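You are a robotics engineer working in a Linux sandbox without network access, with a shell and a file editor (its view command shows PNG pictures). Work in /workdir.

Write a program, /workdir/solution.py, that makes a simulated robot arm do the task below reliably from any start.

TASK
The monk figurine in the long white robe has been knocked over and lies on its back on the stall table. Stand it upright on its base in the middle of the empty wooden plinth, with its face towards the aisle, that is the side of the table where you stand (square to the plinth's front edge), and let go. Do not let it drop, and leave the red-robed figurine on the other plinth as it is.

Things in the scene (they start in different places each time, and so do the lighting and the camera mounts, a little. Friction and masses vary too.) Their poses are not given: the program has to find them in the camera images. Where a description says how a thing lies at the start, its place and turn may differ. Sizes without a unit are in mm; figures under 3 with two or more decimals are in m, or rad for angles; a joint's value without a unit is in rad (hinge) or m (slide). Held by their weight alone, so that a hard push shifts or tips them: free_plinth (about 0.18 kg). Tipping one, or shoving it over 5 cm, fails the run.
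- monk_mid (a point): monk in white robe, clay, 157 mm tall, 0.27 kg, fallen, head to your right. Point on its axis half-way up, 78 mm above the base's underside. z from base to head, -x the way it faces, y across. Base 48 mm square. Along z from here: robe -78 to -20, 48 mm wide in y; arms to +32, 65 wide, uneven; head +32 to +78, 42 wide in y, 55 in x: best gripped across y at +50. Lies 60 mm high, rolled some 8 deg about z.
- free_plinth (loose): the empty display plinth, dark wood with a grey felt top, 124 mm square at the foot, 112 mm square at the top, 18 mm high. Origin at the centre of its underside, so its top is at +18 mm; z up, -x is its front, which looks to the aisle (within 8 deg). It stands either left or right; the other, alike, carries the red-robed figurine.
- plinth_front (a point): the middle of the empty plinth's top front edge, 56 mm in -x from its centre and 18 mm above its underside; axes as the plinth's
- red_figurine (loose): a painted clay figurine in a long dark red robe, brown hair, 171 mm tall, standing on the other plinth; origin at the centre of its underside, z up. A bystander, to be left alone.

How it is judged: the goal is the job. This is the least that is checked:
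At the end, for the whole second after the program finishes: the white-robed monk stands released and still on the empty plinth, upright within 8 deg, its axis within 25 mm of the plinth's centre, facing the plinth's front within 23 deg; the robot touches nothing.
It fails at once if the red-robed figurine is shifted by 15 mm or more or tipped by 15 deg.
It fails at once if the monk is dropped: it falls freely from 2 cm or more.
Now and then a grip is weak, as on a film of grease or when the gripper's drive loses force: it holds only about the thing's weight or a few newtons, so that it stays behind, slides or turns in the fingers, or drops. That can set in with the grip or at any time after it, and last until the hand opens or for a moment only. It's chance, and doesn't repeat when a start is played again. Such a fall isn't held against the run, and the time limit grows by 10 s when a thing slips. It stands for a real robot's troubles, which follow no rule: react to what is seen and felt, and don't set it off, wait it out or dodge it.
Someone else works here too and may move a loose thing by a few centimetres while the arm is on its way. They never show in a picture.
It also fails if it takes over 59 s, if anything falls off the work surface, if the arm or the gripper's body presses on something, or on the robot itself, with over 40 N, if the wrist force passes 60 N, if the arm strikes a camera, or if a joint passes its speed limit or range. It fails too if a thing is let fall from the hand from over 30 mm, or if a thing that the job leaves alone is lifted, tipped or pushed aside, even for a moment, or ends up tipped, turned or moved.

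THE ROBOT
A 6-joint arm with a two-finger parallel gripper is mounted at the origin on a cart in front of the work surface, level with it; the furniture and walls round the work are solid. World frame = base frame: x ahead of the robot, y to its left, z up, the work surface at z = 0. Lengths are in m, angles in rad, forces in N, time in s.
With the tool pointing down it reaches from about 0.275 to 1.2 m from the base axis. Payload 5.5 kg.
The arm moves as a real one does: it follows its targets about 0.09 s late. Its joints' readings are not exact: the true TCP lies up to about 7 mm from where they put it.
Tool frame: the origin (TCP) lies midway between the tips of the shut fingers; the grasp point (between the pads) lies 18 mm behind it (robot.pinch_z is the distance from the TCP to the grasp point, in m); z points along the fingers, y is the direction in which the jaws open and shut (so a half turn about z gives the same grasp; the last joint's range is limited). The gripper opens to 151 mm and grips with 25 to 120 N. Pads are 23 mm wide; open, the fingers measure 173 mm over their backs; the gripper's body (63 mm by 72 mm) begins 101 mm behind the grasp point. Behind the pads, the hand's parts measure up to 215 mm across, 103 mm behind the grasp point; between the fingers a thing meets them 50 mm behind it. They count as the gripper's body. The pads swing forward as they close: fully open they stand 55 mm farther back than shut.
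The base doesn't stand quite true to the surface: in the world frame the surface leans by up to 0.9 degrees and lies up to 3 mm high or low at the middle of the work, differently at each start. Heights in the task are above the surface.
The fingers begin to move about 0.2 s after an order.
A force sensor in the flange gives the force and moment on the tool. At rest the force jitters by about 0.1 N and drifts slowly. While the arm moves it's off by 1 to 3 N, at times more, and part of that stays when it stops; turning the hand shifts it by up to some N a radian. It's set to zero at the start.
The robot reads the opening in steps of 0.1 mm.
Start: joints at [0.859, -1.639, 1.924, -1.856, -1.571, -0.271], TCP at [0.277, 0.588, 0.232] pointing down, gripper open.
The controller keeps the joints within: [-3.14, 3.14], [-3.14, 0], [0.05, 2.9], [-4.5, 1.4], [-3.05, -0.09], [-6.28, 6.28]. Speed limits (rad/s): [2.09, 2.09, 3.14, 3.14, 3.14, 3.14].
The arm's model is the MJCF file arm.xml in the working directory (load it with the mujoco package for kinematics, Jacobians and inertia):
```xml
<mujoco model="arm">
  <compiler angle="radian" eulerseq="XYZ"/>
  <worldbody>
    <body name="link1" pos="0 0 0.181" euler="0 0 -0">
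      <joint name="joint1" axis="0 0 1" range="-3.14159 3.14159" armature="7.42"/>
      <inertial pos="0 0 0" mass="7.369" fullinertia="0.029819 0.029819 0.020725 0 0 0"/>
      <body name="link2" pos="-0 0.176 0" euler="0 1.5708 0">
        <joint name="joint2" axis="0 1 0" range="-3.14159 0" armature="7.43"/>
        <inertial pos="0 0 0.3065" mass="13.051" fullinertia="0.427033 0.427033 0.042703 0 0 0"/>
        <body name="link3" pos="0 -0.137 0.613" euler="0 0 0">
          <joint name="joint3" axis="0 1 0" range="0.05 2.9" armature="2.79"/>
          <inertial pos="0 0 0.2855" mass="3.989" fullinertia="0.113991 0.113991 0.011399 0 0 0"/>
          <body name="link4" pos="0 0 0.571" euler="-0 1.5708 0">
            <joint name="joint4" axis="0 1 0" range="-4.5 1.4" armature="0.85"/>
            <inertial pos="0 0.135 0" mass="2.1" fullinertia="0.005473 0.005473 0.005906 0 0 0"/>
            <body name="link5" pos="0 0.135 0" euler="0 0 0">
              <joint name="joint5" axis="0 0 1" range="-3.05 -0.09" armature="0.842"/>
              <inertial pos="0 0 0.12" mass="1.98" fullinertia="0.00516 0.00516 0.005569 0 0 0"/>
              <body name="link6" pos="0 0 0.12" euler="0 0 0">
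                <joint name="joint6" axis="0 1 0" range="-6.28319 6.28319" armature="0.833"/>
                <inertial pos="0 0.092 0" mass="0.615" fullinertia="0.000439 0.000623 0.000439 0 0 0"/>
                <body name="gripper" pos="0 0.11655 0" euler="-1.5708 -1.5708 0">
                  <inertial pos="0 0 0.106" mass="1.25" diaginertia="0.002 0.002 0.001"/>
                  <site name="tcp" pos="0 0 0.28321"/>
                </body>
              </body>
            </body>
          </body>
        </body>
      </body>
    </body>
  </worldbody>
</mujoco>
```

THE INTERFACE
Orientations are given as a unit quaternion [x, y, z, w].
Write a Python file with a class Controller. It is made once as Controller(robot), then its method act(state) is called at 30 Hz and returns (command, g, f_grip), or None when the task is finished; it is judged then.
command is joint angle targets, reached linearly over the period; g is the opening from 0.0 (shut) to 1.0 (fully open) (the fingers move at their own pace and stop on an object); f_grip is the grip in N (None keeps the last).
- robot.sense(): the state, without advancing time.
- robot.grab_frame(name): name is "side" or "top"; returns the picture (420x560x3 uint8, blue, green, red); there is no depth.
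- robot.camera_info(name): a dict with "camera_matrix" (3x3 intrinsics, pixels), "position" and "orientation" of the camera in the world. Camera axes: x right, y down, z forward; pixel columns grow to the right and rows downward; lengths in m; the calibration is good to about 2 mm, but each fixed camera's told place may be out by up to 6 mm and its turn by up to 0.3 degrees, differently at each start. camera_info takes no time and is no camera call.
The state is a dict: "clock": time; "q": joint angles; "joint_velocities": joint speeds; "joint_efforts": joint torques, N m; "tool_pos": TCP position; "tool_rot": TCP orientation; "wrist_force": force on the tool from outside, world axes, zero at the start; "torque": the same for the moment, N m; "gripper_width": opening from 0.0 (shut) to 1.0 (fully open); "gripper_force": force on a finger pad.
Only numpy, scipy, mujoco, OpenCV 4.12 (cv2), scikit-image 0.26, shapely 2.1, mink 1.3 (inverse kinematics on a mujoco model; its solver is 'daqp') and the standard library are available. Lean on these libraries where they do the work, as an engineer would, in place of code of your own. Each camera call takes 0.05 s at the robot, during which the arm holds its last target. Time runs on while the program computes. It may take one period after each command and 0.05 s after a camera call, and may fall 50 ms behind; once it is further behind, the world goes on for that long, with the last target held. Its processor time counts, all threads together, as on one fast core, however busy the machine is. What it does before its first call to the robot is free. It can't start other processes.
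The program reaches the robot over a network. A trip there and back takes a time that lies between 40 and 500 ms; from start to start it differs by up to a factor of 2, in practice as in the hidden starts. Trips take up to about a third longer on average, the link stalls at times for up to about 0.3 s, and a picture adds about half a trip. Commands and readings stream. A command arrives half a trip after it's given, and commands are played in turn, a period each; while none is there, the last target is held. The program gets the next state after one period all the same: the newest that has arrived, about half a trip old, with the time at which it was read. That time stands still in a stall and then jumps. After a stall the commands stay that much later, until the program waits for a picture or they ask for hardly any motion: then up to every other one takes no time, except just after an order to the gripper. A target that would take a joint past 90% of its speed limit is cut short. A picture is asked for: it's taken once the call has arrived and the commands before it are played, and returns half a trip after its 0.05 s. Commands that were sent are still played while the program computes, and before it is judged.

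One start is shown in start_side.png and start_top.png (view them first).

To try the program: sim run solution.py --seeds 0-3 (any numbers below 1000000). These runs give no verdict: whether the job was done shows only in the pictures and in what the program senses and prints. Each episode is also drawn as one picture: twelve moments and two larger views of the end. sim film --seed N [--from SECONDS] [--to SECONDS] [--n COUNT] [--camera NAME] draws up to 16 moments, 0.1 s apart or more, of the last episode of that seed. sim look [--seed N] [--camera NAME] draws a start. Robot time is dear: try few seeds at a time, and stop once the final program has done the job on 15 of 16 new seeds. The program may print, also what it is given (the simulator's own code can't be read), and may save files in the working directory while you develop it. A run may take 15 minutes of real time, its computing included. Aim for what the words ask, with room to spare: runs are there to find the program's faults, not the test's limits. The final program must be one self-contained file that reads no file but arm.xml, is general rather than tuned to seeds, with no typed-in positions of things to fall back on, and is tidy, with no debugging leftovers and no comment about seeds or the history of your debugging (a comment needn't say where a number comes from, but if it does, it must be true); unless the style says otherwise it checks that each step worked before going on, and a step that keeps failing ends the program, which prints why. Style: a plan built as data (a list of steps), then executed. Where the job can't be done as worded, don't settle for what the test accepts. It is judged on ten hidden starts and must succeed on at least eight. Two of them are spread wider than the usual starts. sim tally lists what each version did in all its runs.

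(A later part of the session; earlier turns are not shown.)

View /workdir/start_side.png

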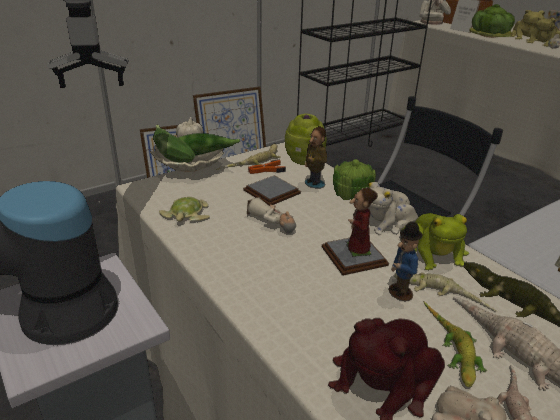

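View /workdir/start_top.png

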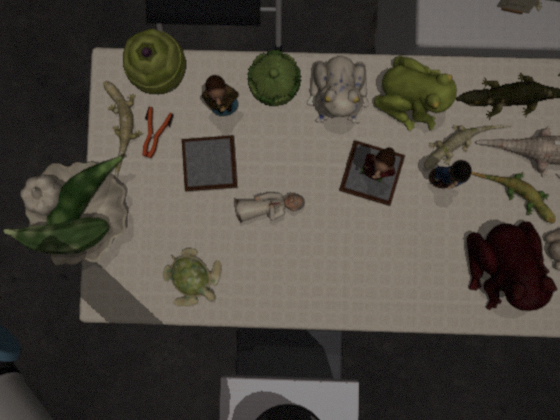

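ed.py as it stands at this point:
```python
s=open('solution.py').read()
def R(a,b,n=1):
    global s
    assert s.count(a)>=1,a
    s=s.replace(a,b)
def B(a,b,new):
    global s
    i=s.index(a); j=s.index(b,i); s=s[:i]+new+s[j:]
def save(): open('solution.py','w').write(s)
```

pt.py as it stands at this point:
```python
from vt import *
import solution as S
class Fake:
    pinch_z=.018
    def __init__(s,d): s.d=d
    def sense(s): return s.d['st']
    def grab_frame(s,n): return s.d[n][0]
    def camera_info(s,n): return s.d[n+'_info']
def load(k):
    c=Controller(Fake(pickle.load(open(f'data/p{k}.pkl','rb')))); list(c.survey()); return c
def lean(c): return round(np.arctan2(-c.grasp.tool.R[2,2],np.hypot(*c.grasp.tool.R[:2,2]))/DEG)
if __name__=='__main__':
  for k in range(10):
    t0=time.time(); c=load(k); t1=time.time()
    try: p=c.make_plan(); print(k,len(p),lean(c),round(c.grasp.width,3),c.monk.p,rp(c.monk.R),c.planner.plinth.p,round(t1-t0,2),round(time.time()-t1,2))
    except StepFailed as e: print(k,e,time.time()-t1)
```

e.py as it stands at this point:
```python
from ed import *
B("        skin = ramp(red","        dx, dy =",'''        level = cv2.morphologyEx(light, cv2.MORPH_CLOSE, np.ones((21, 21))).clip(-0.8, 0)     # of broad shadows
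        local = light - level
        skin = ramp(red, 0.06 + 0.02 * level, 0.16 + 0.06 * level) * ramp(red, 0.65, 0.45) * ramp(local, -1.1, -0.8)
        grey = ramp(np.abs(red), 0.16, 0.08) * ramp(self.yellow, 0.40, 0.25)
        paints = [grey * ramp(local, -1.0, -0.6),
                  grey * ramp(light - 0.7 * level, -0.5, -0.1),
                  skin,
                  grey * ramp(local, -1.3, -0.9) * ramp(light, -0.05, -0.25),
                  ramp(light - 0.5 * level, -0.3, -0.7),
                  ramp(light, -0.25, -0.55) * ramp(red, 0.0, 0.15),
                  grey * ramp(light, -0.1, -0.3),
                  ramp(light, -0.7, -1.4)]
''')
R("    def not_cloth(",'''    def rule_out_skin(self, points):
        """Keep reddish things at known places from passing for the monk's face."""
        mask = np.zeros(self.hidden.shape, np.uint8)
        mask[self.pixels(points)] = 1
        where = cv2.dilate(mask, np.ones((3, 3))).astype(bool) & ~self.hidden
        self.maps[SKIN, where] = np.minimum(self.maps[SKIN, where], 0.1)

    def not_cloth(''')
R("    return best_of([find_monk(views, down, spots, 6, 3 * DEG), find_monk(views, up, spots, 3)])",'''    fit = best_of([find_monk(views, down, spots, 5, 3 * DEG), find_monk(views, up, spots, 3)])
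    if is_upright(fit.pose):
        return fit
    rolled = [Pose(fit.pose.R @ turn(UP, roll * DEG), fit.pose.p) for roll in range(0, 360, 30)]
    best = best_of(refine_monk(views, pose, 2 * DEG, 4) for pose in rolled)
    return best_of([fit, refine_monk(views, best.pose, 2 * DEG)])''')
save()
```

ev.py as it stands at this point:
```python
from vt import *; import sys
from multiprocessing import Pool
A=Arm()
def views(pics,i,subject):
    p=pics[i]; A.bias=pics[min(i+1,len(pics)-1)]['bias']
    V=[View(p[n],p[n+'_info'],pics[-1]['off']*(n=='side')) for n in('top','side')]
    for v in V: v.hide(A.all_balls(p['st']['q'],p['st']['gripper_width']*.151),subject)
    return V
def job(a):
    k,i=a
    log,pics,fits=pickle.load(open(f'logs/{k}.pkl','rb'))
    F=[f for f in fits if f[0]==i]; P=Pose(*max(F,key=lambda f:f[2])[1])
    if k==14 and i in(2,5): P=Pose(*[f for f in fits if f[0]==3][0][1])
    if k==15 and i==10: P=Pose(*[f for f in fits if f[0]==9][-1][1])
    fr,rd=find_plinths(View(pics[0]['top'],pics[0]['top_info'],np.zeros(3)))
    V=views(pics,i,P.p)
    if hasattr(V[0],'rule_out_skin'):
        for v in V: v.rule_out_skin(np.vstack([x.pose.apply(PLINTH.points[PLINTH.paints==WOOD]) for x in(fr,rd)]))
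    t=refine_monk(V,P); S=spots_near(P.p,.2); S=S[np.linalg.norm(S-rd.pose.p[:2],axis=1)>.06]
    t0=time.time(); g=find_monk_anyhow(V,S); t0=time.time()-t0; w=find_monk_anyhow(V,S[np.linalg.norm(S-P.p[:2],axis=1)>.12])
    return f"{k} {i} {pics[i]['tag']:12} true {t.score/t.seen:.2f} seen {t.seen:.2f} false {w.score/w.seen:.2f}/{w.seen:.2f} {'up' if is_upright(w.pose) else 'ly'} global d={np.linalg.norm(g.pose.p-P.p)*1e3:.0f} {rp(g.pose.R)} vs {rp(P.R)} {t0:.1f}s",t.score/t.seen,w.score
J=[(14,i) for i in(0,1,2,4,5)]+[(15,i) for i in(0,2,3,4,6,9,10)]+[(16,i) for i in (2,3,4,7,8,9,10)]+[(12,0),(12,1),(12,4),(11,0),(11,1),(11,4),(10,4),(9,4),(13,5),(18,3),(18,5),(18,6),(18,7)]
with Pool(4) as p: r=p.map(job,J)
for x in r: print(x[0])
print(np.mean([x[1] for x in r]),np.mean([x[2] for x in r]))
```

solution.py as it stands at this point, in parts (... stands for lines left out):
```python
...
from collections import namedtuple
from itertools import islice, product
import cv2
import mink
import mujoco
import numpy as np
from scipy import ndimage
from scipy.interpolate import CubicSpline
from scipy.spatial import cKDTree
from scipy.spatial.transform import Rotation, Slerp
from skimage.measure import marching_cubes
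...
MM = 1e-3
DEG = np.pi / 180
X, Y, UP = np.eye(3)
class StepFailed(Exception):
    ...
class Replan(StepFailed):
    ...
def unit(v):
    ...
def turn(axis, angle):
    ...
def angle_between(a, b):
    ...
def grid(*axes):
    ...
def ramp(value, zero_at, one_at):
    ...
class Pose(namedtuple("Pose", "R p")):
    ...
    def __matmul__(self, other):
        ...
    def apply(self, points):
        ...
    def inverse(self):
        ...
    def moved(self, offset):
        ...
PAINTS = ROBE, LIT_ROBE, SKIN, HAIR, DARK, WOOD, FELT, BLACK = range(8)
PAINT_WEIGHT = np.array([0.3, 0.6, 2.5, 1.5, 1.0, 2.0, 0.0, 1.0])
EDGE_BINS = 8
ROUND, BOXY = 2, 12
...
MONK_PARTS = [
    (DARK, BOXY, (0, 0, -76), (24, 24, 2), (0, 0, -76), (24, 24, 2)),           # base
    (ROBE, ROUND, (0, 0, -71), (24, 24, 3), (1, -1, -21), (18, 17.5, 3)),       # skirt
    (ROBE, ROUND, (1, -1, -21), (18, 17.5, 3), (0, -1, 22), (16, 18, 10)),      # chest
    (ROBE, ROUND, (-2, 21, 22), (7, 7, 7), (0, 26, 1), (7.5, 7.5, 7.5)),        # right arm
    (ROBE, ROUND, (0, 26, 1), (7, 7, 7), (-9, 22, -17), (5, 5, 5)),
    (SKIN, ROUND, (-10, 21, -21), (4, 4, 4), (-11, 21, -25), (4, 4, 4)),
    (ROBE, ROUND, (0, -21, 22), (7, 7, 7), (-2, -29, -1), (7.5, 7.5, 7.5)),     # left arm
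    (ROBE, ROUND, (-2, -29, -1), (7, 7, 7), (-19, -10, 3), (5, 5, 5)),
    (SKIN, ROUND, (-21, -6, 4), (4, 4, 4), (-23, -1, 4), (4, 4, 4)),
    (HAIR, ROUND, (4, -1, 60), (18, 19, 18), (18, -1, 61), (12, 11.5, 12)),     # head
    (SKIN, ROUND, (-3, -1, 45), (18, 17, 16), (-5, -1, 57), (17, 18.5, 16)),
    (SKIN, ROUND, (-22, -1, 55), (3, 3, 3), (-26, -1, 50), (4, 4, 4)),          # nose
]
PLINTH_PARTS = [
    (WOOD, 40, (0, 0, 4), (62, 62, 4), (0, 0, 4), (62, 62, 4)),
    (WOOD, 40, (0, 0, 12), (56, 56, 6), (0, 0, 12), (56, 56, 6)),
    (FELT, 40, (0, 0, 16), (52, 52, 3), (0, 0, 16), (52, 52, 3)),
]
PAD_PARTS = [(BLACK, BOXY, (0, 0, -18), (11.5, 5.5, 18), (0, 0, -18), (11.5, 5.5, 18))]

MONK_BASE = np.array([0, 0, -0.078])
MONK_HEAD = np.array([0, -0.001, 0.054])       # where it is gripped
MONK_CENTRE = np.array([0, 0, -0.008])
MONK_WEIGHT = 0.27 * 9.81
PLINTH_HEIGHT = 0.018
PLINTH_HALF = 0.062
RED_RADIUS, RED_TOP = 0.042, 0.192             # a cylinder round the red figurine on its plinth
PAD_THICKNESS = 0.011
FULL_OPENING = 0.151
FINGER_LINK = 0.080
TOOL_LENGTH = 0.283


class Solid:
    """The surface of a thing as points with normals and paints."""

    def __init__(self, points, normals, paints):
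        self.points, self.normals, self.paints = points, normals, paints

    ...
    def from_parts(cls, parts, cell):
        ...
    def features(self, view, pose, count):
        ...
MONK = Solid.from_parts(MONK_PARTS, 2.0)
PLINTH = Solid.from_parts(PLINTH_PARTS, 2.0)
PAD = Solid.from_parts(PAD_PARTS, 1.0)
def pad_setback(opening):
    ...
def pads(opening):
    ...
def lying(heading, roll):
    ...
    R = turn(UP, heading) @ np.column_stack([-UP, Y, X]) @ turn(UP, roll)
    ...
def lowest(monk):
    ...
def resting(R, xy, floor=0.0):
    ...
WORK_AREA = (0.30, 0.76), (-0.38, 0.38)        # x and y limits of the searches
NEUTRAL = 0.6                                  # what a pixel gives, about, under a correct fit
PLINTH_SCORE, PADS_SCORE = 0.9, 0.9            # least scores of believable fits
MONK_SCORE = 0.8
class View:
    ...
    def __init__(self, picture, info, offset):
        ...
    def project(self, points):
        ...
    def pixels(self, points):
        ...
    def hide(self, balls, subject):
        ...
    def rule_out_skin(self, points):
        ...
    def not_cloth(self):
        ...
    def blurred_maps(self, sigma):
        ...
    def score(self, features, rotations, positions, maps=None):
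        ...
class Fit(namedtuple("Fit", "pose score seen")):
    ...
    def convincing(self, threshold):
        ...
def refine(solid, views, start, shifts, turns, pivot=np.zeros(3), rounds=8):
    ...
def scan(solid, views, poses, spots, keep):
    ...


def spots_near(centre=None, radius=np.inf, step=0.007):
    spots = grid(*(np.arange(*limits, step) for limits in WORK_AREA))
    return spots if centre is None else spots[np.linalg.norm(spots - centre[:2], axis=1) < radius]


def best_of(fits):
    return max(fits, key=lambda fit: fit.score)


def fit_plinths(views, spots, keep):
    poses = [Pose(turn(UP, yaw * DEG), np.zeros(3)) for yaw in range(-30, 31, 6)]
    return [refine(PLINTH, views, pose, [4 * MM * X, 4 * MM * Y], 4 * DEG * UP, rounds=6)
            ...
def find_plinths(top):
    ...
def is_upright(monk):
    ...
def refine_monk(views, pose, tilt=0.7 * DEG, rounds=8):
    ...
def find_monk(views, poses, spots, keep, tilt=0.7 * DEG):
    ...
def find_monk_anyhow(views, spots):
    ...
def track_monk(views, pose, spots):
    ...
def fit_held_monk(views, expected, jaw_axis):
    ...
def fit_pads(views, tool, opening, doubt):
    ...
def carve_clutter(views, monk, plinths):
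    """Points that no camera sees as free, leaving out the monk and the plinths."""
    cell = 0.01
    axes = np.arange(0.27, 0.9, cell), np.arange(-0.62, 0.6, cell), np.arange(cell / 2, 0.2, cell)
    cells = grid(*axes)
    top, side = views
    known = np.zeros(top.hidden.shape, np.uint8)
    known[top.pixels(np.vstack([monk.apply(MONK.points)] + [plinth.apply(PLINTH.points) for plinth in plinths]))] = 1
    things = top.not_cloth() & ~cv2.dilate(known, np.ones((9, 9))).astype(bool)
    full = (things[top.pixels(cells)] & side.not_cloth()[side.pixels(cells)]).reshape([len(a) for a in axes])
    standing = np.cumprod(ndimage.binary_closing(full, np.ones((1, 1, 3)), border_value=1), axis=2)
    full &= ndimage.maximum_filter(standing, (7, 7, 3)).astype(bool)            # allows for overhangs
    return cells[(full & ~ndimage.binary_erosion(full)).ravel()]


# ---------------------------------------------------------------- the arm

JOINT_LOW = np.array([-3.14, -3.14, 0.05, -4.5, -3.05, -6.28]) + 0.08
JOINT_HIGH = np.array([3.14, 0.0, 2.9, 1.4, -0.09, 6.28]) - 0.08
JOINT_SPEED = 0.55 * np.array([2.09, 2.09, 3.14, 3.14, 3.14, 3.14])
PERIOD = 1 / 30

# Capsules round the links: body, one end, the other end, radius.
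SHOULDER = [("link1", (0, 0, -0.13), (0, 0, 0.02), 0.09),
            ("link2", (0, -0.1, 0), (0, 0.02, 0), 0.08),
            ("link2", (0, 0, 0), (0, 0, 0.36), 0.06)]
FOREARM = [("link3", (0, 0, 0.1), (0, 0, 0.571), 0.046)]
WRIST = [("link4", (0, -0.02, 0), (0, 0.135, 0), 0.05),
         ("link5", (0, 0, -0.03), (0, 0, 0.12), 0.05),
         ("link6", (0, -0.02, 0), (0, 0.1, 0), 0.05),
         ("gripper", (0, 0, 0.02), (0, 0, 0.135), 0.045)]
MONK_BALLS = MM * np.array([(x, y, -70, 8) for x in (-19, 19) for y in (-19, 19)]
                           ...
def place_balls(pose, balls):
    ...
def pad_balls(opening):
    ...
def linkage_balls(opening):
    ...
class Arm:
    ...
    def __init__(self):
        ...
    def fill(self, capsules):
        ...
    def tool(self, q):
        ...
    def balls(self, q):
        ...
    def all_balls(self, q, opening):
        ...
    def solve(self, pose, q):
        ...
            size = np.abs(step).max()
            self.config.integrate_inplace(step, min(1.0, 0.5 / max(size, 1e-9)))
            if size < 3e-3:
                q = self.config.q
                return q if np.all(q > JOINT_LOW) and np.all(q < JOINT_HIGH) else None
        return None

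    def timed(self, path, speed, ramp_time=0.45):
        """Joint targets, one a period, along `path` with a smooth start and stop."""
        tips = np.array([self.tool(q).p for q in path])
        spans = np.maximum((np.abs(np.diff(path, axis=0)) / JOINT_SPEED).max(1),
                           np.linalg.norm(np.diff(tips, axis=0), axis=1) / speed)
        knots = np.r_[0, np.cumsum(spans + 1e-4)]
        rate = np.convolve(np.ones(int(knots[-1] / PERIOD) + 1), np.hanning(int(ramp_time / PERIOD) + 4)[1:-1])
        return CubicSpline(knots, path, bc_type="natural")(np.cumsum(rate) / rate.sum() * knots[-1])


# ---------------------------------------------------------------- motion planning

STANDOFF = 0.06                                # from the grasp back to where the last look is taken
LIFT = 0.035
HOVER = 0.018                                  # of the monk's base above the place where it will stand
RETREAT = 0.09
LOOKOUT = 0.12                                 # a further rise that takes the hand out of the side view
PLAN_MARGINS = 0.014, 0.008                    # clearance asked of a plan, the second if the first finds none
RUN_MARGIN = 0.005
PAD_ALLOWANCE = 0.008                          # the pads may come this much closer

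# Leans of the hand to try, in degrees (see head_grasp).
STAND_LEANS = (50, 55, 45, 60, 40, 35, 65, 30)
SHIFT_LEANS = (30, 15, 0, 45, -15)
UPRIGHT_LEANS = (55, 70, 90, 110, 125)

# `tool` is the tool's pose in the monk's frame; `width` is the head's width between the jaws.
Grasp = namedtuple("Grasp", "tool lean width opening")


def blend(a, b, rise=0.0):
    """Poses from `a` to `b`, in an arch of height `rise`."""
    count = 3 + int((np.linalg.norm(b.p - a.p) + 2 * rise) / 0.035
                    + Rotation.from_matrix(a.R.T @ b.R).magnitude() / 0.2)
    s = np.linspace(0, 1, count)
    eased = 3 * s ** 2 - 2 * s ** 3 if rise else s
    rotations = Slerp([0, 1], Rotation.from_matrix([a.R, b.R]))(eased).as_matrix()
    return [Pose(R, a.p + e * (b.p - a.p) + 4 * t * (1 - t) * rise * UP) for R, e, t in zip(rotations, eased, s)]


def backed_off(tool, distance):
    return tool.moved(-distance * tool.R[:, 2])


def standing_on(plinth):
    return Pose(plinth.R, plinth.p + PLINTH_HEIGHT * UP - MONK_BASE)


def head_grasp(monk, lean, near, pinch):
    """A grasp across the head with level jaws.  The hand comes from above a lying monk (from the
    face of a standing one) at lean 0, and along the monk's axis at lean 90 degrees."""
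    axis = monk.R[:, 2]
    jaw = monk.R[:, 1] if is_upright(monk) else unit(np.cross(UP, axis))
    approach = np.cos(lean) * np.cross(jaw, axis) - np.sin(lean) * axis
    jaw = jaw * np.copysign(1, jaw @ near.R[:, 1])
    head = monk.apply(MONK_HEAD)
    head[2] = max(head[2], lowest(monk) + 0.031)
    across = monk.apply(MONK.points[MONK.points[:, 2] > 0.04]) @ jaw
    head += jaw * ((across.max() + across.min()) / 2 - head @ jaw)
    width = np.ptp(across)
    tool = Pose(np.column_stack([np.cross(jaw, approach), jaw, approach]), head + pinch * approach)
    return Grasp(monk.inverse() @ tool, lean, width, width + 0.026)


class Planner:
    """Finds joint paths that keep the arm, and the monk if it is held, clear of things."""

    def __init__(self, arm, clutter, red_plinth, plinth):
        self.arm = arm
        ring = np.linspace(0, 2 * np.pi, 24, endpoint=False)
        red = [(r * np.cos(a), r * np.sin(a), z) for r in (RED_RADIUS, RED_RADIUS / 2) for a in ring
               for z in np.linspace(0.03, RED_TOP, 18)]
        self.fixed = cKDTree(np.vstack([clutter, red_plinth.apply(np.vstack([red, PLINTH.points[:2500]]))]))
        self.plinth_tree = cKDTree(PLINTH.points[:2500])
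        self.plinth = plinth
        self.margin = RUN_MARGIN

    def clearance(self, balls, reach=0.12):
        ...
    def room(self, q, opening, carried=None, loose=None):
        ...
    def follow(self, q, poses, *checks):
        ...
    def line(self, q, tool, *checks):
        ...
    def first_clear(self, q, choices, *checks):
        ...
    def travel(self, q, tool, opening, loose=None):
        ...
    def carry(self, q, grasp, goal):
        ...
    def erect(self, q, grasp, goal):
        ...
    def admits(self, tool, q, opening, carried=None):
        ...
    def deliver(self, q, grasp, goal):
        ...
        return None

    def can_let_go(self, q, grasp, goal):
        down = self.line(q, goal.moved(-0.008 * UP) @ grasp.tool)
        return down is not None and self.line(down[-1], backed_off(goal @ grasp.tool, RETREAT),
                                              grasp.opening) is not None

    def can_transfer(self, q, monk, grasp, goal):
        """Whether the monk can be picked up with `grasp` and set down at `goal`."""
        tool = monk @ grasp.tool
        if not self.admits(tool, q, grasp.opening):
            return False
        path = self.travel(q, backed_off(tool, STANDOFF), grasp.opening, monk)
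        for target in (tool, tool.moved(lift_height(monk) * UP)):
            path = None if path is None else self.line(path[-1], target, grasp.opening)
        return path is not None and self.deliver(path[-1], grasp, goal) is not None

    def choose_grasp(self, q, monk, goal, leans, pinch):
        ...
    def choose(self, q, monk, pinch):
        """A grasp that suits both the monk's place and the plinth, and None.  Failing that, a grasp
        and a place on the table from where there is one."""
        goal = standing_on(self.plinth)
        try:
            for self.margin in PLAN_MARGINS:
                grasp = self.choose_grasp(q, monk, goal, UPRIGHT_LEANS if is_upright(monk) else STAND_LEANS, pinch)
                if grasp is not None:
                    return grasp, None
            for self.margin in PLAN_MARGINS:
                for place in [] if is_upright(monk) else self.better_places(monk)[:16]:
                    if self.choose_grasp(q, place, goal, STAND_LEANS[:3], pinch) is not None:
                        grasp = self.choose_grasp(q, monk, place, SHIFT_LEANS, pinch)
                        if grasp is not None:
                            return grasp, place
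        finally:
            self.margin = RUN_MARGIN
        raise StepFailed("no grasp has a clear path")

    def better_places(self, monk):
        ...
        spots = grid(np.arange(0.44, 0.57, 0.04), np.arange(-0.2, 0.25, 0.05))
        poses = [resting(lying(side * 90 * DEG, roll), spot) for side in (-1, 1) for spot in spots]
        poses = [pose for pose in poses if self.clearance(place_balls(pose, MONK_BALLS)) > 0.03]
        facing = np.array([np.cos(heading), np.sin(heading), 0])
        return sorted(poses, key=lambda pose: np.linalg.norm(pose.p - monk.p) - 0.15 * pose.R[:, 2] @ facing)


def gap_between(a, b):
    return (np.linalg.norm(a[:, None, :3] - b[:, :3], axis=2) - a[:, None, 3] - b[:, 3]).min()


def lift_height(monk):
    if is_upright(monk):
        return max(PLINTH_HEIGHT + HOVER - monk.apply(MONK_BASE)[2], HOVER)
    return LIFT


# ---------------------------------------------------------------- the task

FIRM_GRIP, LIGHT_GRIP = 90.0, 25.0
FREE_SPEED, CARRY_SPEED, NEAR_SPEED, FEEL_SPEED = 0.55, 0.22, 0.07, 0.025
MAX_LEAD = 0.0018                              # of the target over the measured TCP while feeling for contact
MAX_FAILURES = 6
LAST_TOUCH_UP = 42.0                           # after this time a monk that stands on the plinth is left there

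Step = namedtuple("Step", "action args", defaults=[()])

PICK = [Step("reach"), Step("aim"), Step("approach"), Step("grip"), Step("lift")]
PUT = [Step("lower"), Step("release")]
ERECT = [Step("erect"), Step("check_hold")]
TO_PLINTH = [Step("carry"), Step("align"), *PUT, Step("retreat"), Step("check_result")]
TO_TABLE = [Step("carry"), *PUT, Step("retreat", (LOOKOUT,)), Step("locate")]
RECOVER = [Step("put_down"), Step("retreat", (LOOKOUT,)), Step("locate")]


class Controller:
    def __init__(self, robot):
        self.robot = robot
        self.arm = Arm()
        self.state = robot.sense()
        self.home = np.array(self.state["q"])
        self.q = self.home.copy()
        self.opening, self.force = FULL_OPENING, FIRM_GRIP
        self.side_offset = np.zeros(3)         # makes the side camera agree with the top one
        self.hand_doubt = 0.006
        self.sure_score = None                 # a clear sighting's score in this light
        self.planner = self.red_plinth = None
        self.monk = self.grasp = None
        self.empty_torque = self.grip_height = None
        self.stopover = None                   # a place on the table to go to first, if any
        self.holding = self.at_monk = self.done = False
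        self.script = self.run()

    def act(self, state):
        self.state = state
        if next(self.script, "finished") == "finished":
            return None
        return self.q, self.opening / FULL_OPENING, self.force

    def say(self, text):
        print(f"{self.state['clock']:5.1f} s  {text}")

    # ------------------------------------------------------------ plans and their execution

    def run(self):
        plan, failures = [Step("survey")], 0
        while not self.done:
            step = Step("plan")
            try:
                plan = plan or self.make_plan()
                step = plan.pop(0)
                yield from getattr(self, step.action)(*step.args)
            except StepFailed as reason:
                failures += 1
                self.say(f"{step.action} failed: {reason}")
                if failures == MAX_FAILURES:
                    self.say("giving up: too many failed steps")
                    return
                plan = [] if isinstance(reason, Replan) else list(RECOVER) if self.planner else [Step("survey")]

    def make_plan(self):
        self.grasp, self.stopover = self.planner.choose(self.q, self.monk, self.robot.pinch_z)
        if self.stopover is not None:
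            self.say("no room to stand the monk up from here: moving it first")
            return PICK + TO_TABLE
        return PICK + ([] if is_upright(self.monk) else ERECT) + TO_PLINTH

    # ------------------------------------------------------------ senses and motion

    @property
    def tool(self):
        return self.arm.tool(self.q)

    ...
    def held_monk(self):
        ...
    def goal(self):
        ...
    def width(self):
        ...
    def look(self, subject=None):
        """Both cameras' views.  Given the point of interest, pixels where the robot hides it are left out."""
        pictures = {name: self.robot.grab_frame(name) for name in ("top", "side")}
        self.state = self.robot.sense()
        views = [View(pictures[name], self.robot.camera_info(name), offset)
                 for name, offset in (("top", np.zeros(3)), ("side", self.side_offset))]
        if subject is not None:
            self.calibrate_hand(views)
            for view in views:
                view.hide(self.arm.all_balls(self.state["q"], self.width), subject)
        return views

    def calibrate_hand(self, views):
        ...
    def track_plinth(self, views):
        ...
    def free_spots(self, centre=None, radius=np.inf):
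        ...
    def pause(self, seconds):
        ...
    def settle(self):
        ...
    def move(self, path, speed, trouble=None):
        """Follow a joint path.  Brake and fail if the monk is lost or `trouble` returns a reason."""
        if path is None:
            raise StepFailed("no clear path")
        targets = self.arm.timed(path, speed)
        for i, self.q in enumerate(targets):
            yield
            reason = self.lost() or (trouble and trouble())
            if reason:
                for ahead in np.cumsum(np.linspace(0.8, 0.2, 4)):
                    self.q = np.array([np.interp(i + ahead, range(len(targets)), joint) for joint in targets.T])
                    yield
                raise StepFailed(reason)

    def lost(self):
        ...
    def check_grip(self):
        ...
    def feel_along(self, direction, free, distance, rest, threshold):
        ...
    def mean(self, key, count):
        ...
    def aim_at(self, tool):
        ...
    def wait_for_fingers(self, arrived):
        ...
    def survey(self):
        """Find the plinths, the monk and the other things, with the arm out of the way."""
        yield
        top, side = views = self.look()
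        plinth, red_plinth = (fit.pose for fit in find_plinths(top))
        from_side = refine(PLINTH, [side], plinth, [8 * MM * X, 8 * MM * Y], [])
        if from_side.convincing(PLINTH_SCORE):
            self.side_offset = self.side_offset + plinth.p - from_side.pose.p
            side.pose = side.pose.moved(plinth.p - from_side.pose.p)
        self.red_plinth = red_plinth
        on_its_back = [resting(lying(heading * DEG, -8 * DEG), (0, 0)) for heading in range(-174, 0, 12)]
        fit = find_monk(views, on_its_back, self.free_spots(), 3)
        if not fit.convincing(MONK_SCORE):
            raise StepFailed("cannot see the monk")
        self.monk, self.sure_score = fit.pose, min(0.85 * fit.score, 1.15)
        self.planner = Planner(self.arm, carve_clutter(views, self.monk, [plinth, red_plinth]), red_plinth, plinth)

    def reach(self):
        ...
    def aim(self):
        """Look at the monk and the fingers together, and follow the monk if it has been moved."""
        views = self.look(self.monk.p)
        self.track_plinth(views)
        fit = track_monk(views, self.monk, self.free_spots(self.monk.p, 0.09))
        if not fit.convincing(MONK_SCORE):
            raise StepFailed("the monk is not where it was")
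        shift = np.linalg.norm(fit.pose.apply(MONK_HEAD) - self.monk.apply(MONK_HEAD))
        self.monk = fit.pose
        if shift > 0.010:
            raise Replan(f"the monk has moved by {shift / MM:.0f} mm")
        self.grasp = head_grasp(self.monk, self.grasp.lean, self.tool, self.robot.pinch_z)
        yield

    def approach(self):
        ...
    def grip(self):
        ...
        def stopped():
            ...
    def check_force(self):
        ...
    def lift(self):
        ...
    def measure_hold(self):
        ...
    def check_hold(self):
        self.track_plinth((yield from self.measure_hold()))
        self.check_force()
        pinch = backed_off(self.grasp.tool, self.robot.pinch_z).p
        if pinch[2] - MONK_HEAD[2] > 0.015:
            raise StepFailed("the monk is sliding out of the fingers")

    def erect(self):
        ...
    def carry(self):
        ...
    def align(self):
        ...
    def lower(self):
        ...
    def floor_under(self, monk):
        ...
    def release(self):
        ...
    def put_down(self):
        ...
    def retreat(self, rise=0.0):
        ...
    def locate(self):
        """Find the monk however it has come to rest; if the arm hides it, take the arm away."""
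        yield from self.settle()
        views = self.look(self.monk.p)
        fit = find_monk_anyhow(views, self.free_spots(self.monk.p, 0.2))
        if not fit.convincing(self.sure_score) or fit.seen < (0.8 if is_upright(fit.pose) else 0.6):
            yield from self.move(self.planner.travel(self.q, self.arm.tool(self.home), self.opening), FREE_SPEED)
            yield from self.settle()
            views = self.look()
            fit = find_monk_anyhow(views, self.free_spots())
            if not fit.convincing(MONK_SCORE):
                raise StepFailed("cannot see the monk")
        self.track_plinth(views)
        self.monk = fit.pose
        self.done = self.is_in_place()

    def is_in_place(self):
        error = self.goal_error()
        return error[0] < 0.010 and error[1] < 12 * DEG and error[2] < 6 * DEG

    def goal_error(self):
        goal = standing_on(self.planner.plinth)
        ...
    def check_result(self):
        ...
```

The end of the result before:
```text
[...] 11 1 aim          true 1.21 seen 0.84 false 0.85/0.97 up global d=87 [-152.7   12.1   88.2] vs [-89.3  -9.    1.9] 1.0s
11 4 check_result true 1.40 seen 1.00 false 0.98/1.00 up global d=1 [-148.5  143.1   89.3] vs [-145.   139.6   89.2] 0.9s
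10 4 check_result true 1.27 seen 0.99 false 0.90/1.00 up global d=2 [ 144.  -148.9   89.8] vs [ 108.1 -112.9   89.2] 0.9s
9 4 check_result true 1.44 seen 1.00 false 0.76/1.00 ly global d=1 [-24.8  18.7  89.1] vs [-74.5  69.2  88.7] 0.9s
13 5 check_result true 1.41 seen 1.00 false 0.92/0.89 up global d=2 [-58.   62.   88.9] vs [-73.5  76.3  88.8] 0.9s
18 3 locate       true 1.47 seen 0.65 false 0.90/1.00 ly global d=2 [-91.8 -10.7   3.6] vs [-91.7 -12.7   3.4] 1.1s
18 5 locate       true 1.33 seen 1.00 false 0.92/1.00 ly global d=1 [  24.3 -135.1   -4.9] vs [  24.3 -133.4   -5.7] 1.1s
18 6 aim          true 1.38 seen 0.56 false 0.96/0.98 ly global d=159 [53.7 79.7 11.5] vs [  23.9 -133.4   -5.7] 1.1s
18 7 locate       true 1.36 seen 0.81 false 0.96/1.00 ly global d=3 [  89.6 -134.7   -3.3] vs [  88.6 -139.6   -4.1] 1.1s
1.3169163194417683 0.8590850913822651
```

```bash
cd /workdir; cat > e.py <<'E'
from ed import *
B("    def rule_out_skin(","    def not_cloth(",'''    def mask_of(self, points, border):
        mask = np.zeros(self.hidden.shape, np.uint8)
        mask[self.pixels(points)] = 1
        return cv2.dilate(mask, np.ones((2 * border + 1,) * 2)).astype(bool)

    def skin_apart_from(self, monk):
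        """Pixels with the colour of a face that are not the monk's."""
        skin = ndimage.binary_dilation(self.maps[SKIN] > -0.2)
        return skin & ~self.mask_of(monk.apply(MONK.points), 2)

    def rule_out_skin(self, mask):
        self.maps[SKIN, mask] = np.minimum(self.maps[SKIN, mask], 0)

''')
B("    known = np.zeros(top.hidden","    full = (things",'''    known = np.vstack([monk.apply(MONK.points)] + [plinth.apply(PLINTH.points) for plinth in plinths])
    things = top.not_cloth() & ~top.mask_of(known, 4)
''')
R('''def best_of(fits):
    return max(fits, key=lambda fit: fit.score)''','''def best_of(fits):
    return max(fits, key=lambda fit: fit.score + NEUTRAL * (1 - fit.seen))''')
R('''        if subject is not None:
            self.calibrate_hand''','''        for view, mask in zip(views, self.other_skin):
            view.rule_out_skin(mask)
        if subject is not None:
            self.calibrate_hand''')
R("        self.hand_doubt = 0.006\n","        self.other_skin = []                   # per camera, where other things look like a face\n        self.hand_doubt = 0.006\n")
R("        self.planner = Planner(","        self.other_skin = [view.skin_apart_from(self.monk) for view in views]\n        self.planner = Planner(")

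# grasps
R("MONK_HEAD = np.array([0, -0.001, 0.054])       # where it is gripped","MONK_HEAD = np.array([0, -0.001, 0.054])       # the two places where it is gripped\nMONK_SKIRT = np.array([0, 0, -0.044])")
B("# Leans of the hand","def blend(",'''# Leans of the hand to try, in degrees (see make_grasp).
STAND_LEANS = (50, 55, 45, 60, 40, 35, 65, 30)
UPRIGHT_LEANS = (55, 70, 90, 110, 125)
STOPOVER_GRIPS = [(MONK_HEAD, lean) for lean in (45, 30, 15)] + [(MONK_SKIRT, lean) for lean in (0, -15, 15)] + [
    (MONK_HEAD, lean) for lean in (0, -15)]

# `tool` is the tool's pose in the monk's frame, `site` the point gripped, `width` the monk's width there.
Grasp = namedtuple("Grasp", "tool site lean width opening")


''')
B("def head_grasp(","class Planner",'''def make_grasp(monk, site, lean, near, slack):
    """A grasp across the monk with level jaws, turned like the tool pose `near`.  The hand comes from
    above a lying monk (from the face of a standing one) at lean 0, and from its crown at lean 90."""
    axis = monk.R[:, 2]
    jaw = monk.R[:, 1] if is_upright(monk) else unit(np.cross(UP, axis))
    approach = np.cos(lean * DEG) * np.cross(jaw, axis) - np.sin(lean * DEG) * axis
    jaw = jaw * np.copysign(1, jaw @ near.R[:, 1])
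    point = monk.apply(site)
    point[2] = max(point[2], lowest(monk) + 0.031)
    across = monk.apply(MONK.points[np.abs(MONK.points[:, 2] - site[2]) < 0.013]) @ jaw
    point += jaw * ((across.max() + across.min()) / 2 - point @ jaw)
    tool = Pose(np.column_stack([np.cross(jaw, approach), jaw, approach]), point + PINCH_DEPTH * approach)
    return Grasp(monk.inverse() @ tool, site, lean, np.ptp(across), np.ptp(across) + slack)


''')
R("TOOL_LENGTH = 0.283\n","TOOL_LENGTH = 0.283\nPINCH_DEPTH = 0.018\n")
R("self.robot.pinch_z).p","PINCH_DEPTH).p")
R("self.grasp = head_grasp(self.monk, self.grasp.lean, self.tool, self.robot.pinch_z)","self.grasp = make_grasp(self.monk, self.grasp.site, self.grasp.lean, self.tool, self.grasp.opening - self.grasp.width)")
R("self.planner.choose(self.q, self.monk, self.robot.pinch_z)","self.planner.choose(self.q, self.monk)")
R("PLAN_MARGINS = 0.014, 0.008                    # clearance asked of a plan, the second if the first finds none","ROOMY, TIGHT = (0.014, 0.026), (0.008, 0.018)  # a plan's clearance, and how much wider than the monk the jaws open")
R("        self.margin = RUN_MARGIN\n\n    def clearance","        self.margin, self.slack = RUN_MARGIN, ROOMY[1]\n\n    def clearance")
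B("    def can_transfer(","def gap_between",'''    def pick_up(self, q, monk, site, lean):
        """A grasp and the joint angles once the monk is lifted with it, or None if something is in the way."""
        grasp = make_grasp(monk, site, lean, self.arm.tool(q), self.slack)
        tool = monk @ grasp.tool
        if not self.admits(tool, q, grasp.opening):
            return None
        path = self.travel(q, backed_off(tool, STANDOFF), grasp.opening, monk)
        for target in (tool, tool.moved(lift_height(monk) * UP)):
            path = None if path is None else self.line(path[-1], target, grasp.opening)
        return None if path is None else (grasp, path[-1])

    def direct_grasp(self, q, monk, tries=None):
        """A grasp with which the monk can go straight to the plinth, or None."""
        for lean in (UPRIGHT_LEANS if is_upright(monk) else STAND_LEANS)[:tries]:
            picked = self.pick_up(q, monk, MONK_HEAD, lean)
            if picked and self.deliver(picked[1], picked[0], standing_on(self.plinth)):
                return picked[0]
        return None

    def stopovers(self, monk):
        """Poses with free room round them in which to put a lying monk first, the handiest first."""
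        roll = np.arctan2(monk.R[2, 1], -monk.R[2, 0])
        spots = grid(np.arange(0.44, 0.57, 0.04), np.arange(-0.2, 0.25, 0.05))
        rotations = [lying(side * 90 * DEG, roll) for side in (-1, 1)] + [turn(UP, yaw * DEG) for yaw in range(0, 360, 60)]
        poses = [resting(R, spot) for R in rotations for spot in spots]
        poses = [pose for pose in poses if self.clearance(place_balls(pose, MONK_BALLS)) > 0.035]

        def effort(pose):
            swing = Rotation.from_matrix(pose.R @ monk.R.T).magnitude()
            awkward = abs(roll) > 40 * DEG and not is_upright(pose)
            return np.linalg.norm((pose.p - monk.p)[:2]) + 0.1 * swing + 0.3 * awkward

        poses.sort(key=effort)
        upright = [pose for pose in poses if is_upright(pose)][:20]
        flat = [pose for pose in poses if not is_upright(pose)][:20]
        return sorted(upright + flat, key=effort)

    def indirect_grasp(self, q, monk):
        """A grasp and a stopover from which there is a direct grasp, or None."""
        places, good = self.stopovers(monk), {}
        for site, lean in STOPOVER_GRIPS:
            picked = self.pick_up(q, monk, site, lean)
            for i, place in enumerate(places if picked else []):
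                if good.get(i) is False or (is_upright(place) and (site is not MONK_HEAD or lean < 30)):
                    continue
                if paths := self.deliver(picked[1], picked[0], place):
                    good[i] = self.direct_grasp(paths[1][-1], place, 3) is not None
                    if good[i]:
                        return picked[0], place
        return None

    def choose(self, q, monk):
        """The grasp to use, and the stopover on the table if one is needed."""
        try:
            for self.margin, self.slack in (ROOMY, TIGHT):
                if grasp := self.direct_grasp(q, monk):
                    return grasp, None
            for self.margin, self.slack in () if is_upright(monk) else (ROOMY, TIGHT):
                if choice := self.indirect_grasp(q, monk):
                    return choice
        finally:
            self.margin = RUN_MARGIN
        raise StepFailed("no grasp has a clear path")


''')
B("        if self.stopover is not None:\n            self.say","    # ------------------------------------------------------------ senses",'''        if self.stopover is not None:
            self.say("no room to take the monk straight to the plinth: moving it first")
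        needs_erecting = is_upright(self.goal) and not is_upright(self.monk)
        return PICK + (ERECT if needs_erecting else []) + (TO_PLINTH if self.stopover is None else TO_TABLE)

''')
# gentler motion with the monk in hand
R("JOINT_SPEED = 0.55 * np.array([2.09, 2.09, 3.14, 3.14, 3.14, 3.14])","JOINT_SPEED = np.array([2.09, 2.09, 3.14, 3.14, 3.14, 3.14])")
R("def timed(self, path, speed, ramp_time=0.45):\n        \"\"\"Joint targets, one a period, along `path` with a smooth start and stop.\"\"\"","def timed(self, path, speed, share, ramp_time=0.45):\n        \"\"\"Joint targets, one a period, along `path` with a smooth start and stop.  The TCP keeps\n        below `speed` and the joints below `share` of their speed limits.\"\"\"")
R("/ JOINT_SPEED).max(1)","/ (share * JOINT_SPEED)).max(1)")
R("self.arm.timed(path, speed)","self.arm.timed(path, speed, 0.36 if self.holding else 0.6)")
R("FREE_SPEED, CARRY_SPEED, NEAR_SPEED, FEEL_SPEED = 0.55, 0.22,","FREE_SPEED, CARRY_SPEED, NEAR_SPEED, FEEL_SPEED = 0.55, 0.2,")
R('''        if not fit.convincing(self.sure_score) or fit.seen < (0.8 if is_upright(fit.pose) else 0.6):''','''        as_expected = np.linalg.norm(fit.pose.p - self.monk.p) < 0.02 and fit.pose.R[:, 2] @ self.monk.R[:, 2] > 0.9
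        least_seen = 0.4 if as_expected else 0.8 if is_upright(fit.pose) else 0.6
        if not fit.convincing(self.sure_score) or fit.seen < least_seen:''')
R('''                if failures == MAX_FAILURES:
                    self.say("giving up: too many failed steps")
                    return
                plan = [] if isinstance(reason, Replan) else list(RECOVER) if self.planner else [Step("survey")]''','''                if failures > MAX_FAILURES:
                    self.say("stopping: could not even withdraw")
                    return
                if failures == MAX_FAILURES:
                    plan = list(GIVE_UP)
                elif self.planner is None:
                    plan = list(SURVEY)
                else:
                    plan = [] if isinstance(reason, Replan) else list(RECOVER)''')
R('plan, failures = [Step("survey")], 0','plan, failures = list(SURVEY), 0')
R('PICK = [Step("reach")','SURVEY = [Step("survey")]\nPICK = [Step("reach")')
R('''Step("locate")]\n\n\nclass''','''Step("locate")]\nGIVE_UP = [Step("put_down"), Step("retreat"), Step("give_up")]\n\n\nclass''')
R("    def is_in_place(",'''    def give_up(self):
        self.say("giving up: too many steps have failed")
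        self.done = True
        yield

    def is_in_place(''')
save()
t=open('ev.py').read()
i=t.index("    if hasattr"); j=t.index("    t=refine_monk")
t=t[:i]+'''    V0=views(pics,0,P.p); M0=Pose(*fits[0][1])
    for v,v0 in zip(V,V0): h=v.hidden; v.rule_out_skin(v0.skin_apart_from(M0)&~h)
'''+t[j:]
open('ev.py','w').write(t)
E
python e.py; OMP_NUM_THREADS=1 python ev.py
cat > pt2.py <<'E'
from pt import *
from multiprocessing import Pool
from collections import Counter
def job(k):
    c=load(k); rng=np.random.default_rng(k); out=[]; P=c.planner
    for kind in ('nominal','fallen','standing'):
      n=0
      while n<(14 if kind!='standing' else 6):
        if kind=='nominal': m=resting(lying((-90+rng.uniform(-50,50))*DEG,-.17),rng.uniform([.40,-.13],[.62,.18]))
        elif kind=='fallen': m=resting(lying(rng.uniform(-3.14,3.14),rng.choice([-10,-130,-165,90,140])*DEG),rng.uniform([.38,-.28],[.68,.28]))
        else: m=resting(turn(UP,rng.uniform(-3.14,3.14)),rng.uniform([.38,-.28],[.68,.28]))
        if P.clearance(place_balls(m,MONK_BALLS))<(.012 if kind=='nominal' else 0): continue
        n+=1; t0=time.time()
        try:
            g,st=P.choose(c.q,m); r='direct' if st is None else ('up' if is_upright(st) else 'flat')+('H' if g.site is MONK_HEAD else 'S')
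        except StepFailed: r='FAIL'; print(k,kind,m.p,rp(m.R),P.plinth.p,c.red_plinth.p,round(P.clearance(place_balls(m,MONK_BALLS)),3))
        out.append((kind,r,time.time()-t0))
    return out
with Pool(4) as p: r=sum(p.map(job,range(10)),[])
print(sorted(Counter(x[:2] for x in r).items())); print(np.percentile([x[2] for x in r],[50,90,97,100]))
E
OMP_NUM_THREADS=1 python pt2.py
```

```text
import 0.9022495746612549
14 0 survey       true 1.43 seen 1.00 false 0.84/1.00 ly global d=1 [-83.7 -13.5   4.8] vs [-82.4 -12.8   3.4] 1.2s
14 1 aim          true 1.37 seen 0.99 false 1.14/0.45 up global d=3 [-82.8 -16.8   4.2] vs [-82.3 -12.8   3.4] 1.2s
14 2 locate       true 1.39 seen 0.99 false 1.18/0.45 up global d=2 [-83.  -16.6   4.2] vs [-82.7 -13.    4.1] 1.1s
14 4 aim          true 1.36 seen 0.89 false 0.84/1.00 ly global d=1 [-84.7  -6.5   1.1] vs [-84.5 -13.    4.1] 1.1s
14 5 locate       true 1.35 seen 0.90 false 0.87/1.00 ly global d=3 [-84.8  -5.3   2.1] vs [-82.7 -13.    4.1] 1.1s
15 0 survey       true 1.37 seen 1.00 false 0.75/1.00 ly global d=0 [-97.3  -9.7   4.3] vs [-97.5  -9.1   3.3] 1.2s
15 2 locate       true 1.32 seen 0.97 false 0.69/0.87 up global d=1 [  95.  -162.4    1.4] vs [  94.1 -168.3    1. ] 1.1s
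15 3 aim          true 1.23 seen 0.54 false 0.76/1.00 up global d=3 [  95.1 -159.6    1.2] vs [  94.2 -168.3    1. ] 1.1s
15 4 locate       true 1.30 seen 0.59 false 0.65/1.00 ly global d=0 [  90.4 -161.     0.9] vs [  90.7 -161.7    0.8] 1.1s
15 6 aim          true 1.28 seen 1.00 false 0.95/0.82 ly global d=2 [  91.7 -158.6    1.5] vs [  88.7 -166.4    1. ] 1.1s
15 9 check_result true 1.38 seen 1.00 false 0.92/0.87 ly global d=1 [-77.2  70.8  88.9] vs [-92.8  86.3  89. ] 0.9s
15 10 locate       true 1.35 seen 1.00 false 0.87/0.90 up global d=1 [-86.8  78.7  88.1] vs [-92.8  86.3  89. ] 1.0s
16 2 locate       true 1.25 seen 1.00 false 0.84/0.66 ly global d=4 [  41.  -131.6   -3.7] vs [ 41.5 -91.4  -5.6] 1.1s
16 3 locate       true 1.24 seen 1.00 false 0.83/0.67 ly global d=4 [  40.7 -131.8   -3.6] vs [ 41.6 -87.6  -4.7] 1.1s
16 4 locate       true 1.25 seen 1.00 false 0.71/0.95 up global d=3 [  40.8 -130.4   -3.8] vs [ 41.9 -88.3  -4.7] 1.2s
16 7 locate       true 1.35 seen 0.80 false 0.80/1.00 up global d=70 [-156.7   12.9   -0. ] vs [  90.1 -122.2   -5.7] 1.1s
16 8 aim          true 1.53 seen 1.00 false 0.70/1.00 up global d=2 [  89.6 -122.5   -3.2] vs [  89.7 -122.2   -5.7] 1.0s
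16 9 locate       true 1.38 seen 1.00 false 0.91/0.84 ly global d=1 [  90.3 -123.9   -4.1] vs [ 89.7 -77.8  -1.6] 1.1s
16 10 aim          true 1.34 seen 1.00 false 0.98/0.66 up global d=2 [  89.5 -129.    -4.3] vs [ 89.3 -77.8  -1.6] 1.0s
12 0 survey       true 1.08 seen 1.00 false 0.50/1.00 up global d=1 [-113.6  -12.6    1.9] vs [-114.5  -12.2    2. ] 1.1s
12 1 aim          true 1.26 seen 0.60 false 0.78/0.61 ly global d=3 [-113.9   -6.9   -0.9] vs [-114.3  -12.2    2. ] 1.0s
12 4 check_result true 1.24 seen 1.00 false 0.77/1.00 ly global d=0 [-102.9   88.4   89.4] vs [-98.5  84.5  89.5] 0.8s
11 0 survey       true 1.25 seen 1.00 false 0.80/1.00 ly global d=0 [-89.3 -10.4   2.1] vs [-89.3  -9.    1.9] 1.2s
11 1 aim          true 1.21 seen 0.84 false 0.87/0.83 ly global d=1 [-89.2  -8.    1.5] vs [-89.3  -9.    1.9] 1.0s
11 4 check_result true 1.57 seen 1.00 false 0.81/1.00 ly global d=0 [-150.7  146.    89.2] vs [-145.   139.6   89.2] 0.8s
10 4 check_result true 1.52 seen 0.98 false 0.85/1.00 ly global d=1 [ 147.4 -149.9   89.1] vs [ 108.1 -112.9   89.2] 0.9s
9 4 check_result true 1.64 seen 1.00 false 0.79/0.67 up global d=1 [-62.2  56.6  89.1] vs [-74.5  69.2  88.7] 0.9s
13 5 check_result true 1.73 seen 1.00 false 0.86/0.88 up global d=1 [-61.9  65.3  88.9] vs [-73.5  76.3  88.8] 0.9s
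18 3 locate       true 1.47 seen 0.65 false 0.79/1.00 up global d=2 [-91.8 -10.7   3.6] vs [-91.7 -12.7   3.4] 1.0s
18 5 locate       true 1.33 seen 1.00 false 0.89/1.00 ly global d=1 [  24.3 -135.1   -4.9] vs [  24.3 -133.4   -5.7] 1.1s
18 6 aim          true 1.38 seen 0.56 false 1.10/0.67 up global d=154 [-127.3   35.2   89.1] vs [  23.9 -133.4   -5.7] 0.9s
18 7 locate       true 1.35 seen 0.81 false 0.94/1.00 ly global d=3 [  89.2 -133.9   -3.9] vs [  88.6 -139.6   -4.1] 1.1s
1.3602400292979002 0.7176278288181857
import 0.8914961814880371
1 fallen [ 0.669 -0.196  0.029] [ 50.1 140.   -2.1] [ 0.542 -0.138  0.   ] [0.633 0.22  0.   ] 0.016
8 standing [ 0.612 -0.204  0.078] [  0. 180.  90.] [0.628 0.065 0.   ] [ 0.643 -0.105  0.   ] 0.002
3 fallen [0.494 0.229 0.036] [86.8 90.  -1.7] [0.654 0.119 0.   ] [ 0.633 -0.115  0.   ] 0.043
3 standing [ 0.556 -0.183  0.078] [  0. 180.  90.] [0.654 0.119 0.   ] [ 0.633 -0.115  0.   ] 0.003
2 fallen [ 0.675 -0.03   0.028] [-159.2  -10.     1.4] [0.589 0.239 0.   ] [ 0.668 -0.135  0.   ] 0.008
[(('fallen', 'FAIL'), 3), (('fallen', 'direct'), 77), (('fallen', 'flatH'), 21), (('fallen', 'flatS'), 27), (('fallen', 'upH'), 12), (('nominal', 'direct'), 118), (('nominal', 'flatH'), 15), (('nominal', 'flatS'), 7), (('standing', 'FAIL'), 2), (('standing', 'direct'), 58)]
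[0.033 0.198 0.409 3.608]
```

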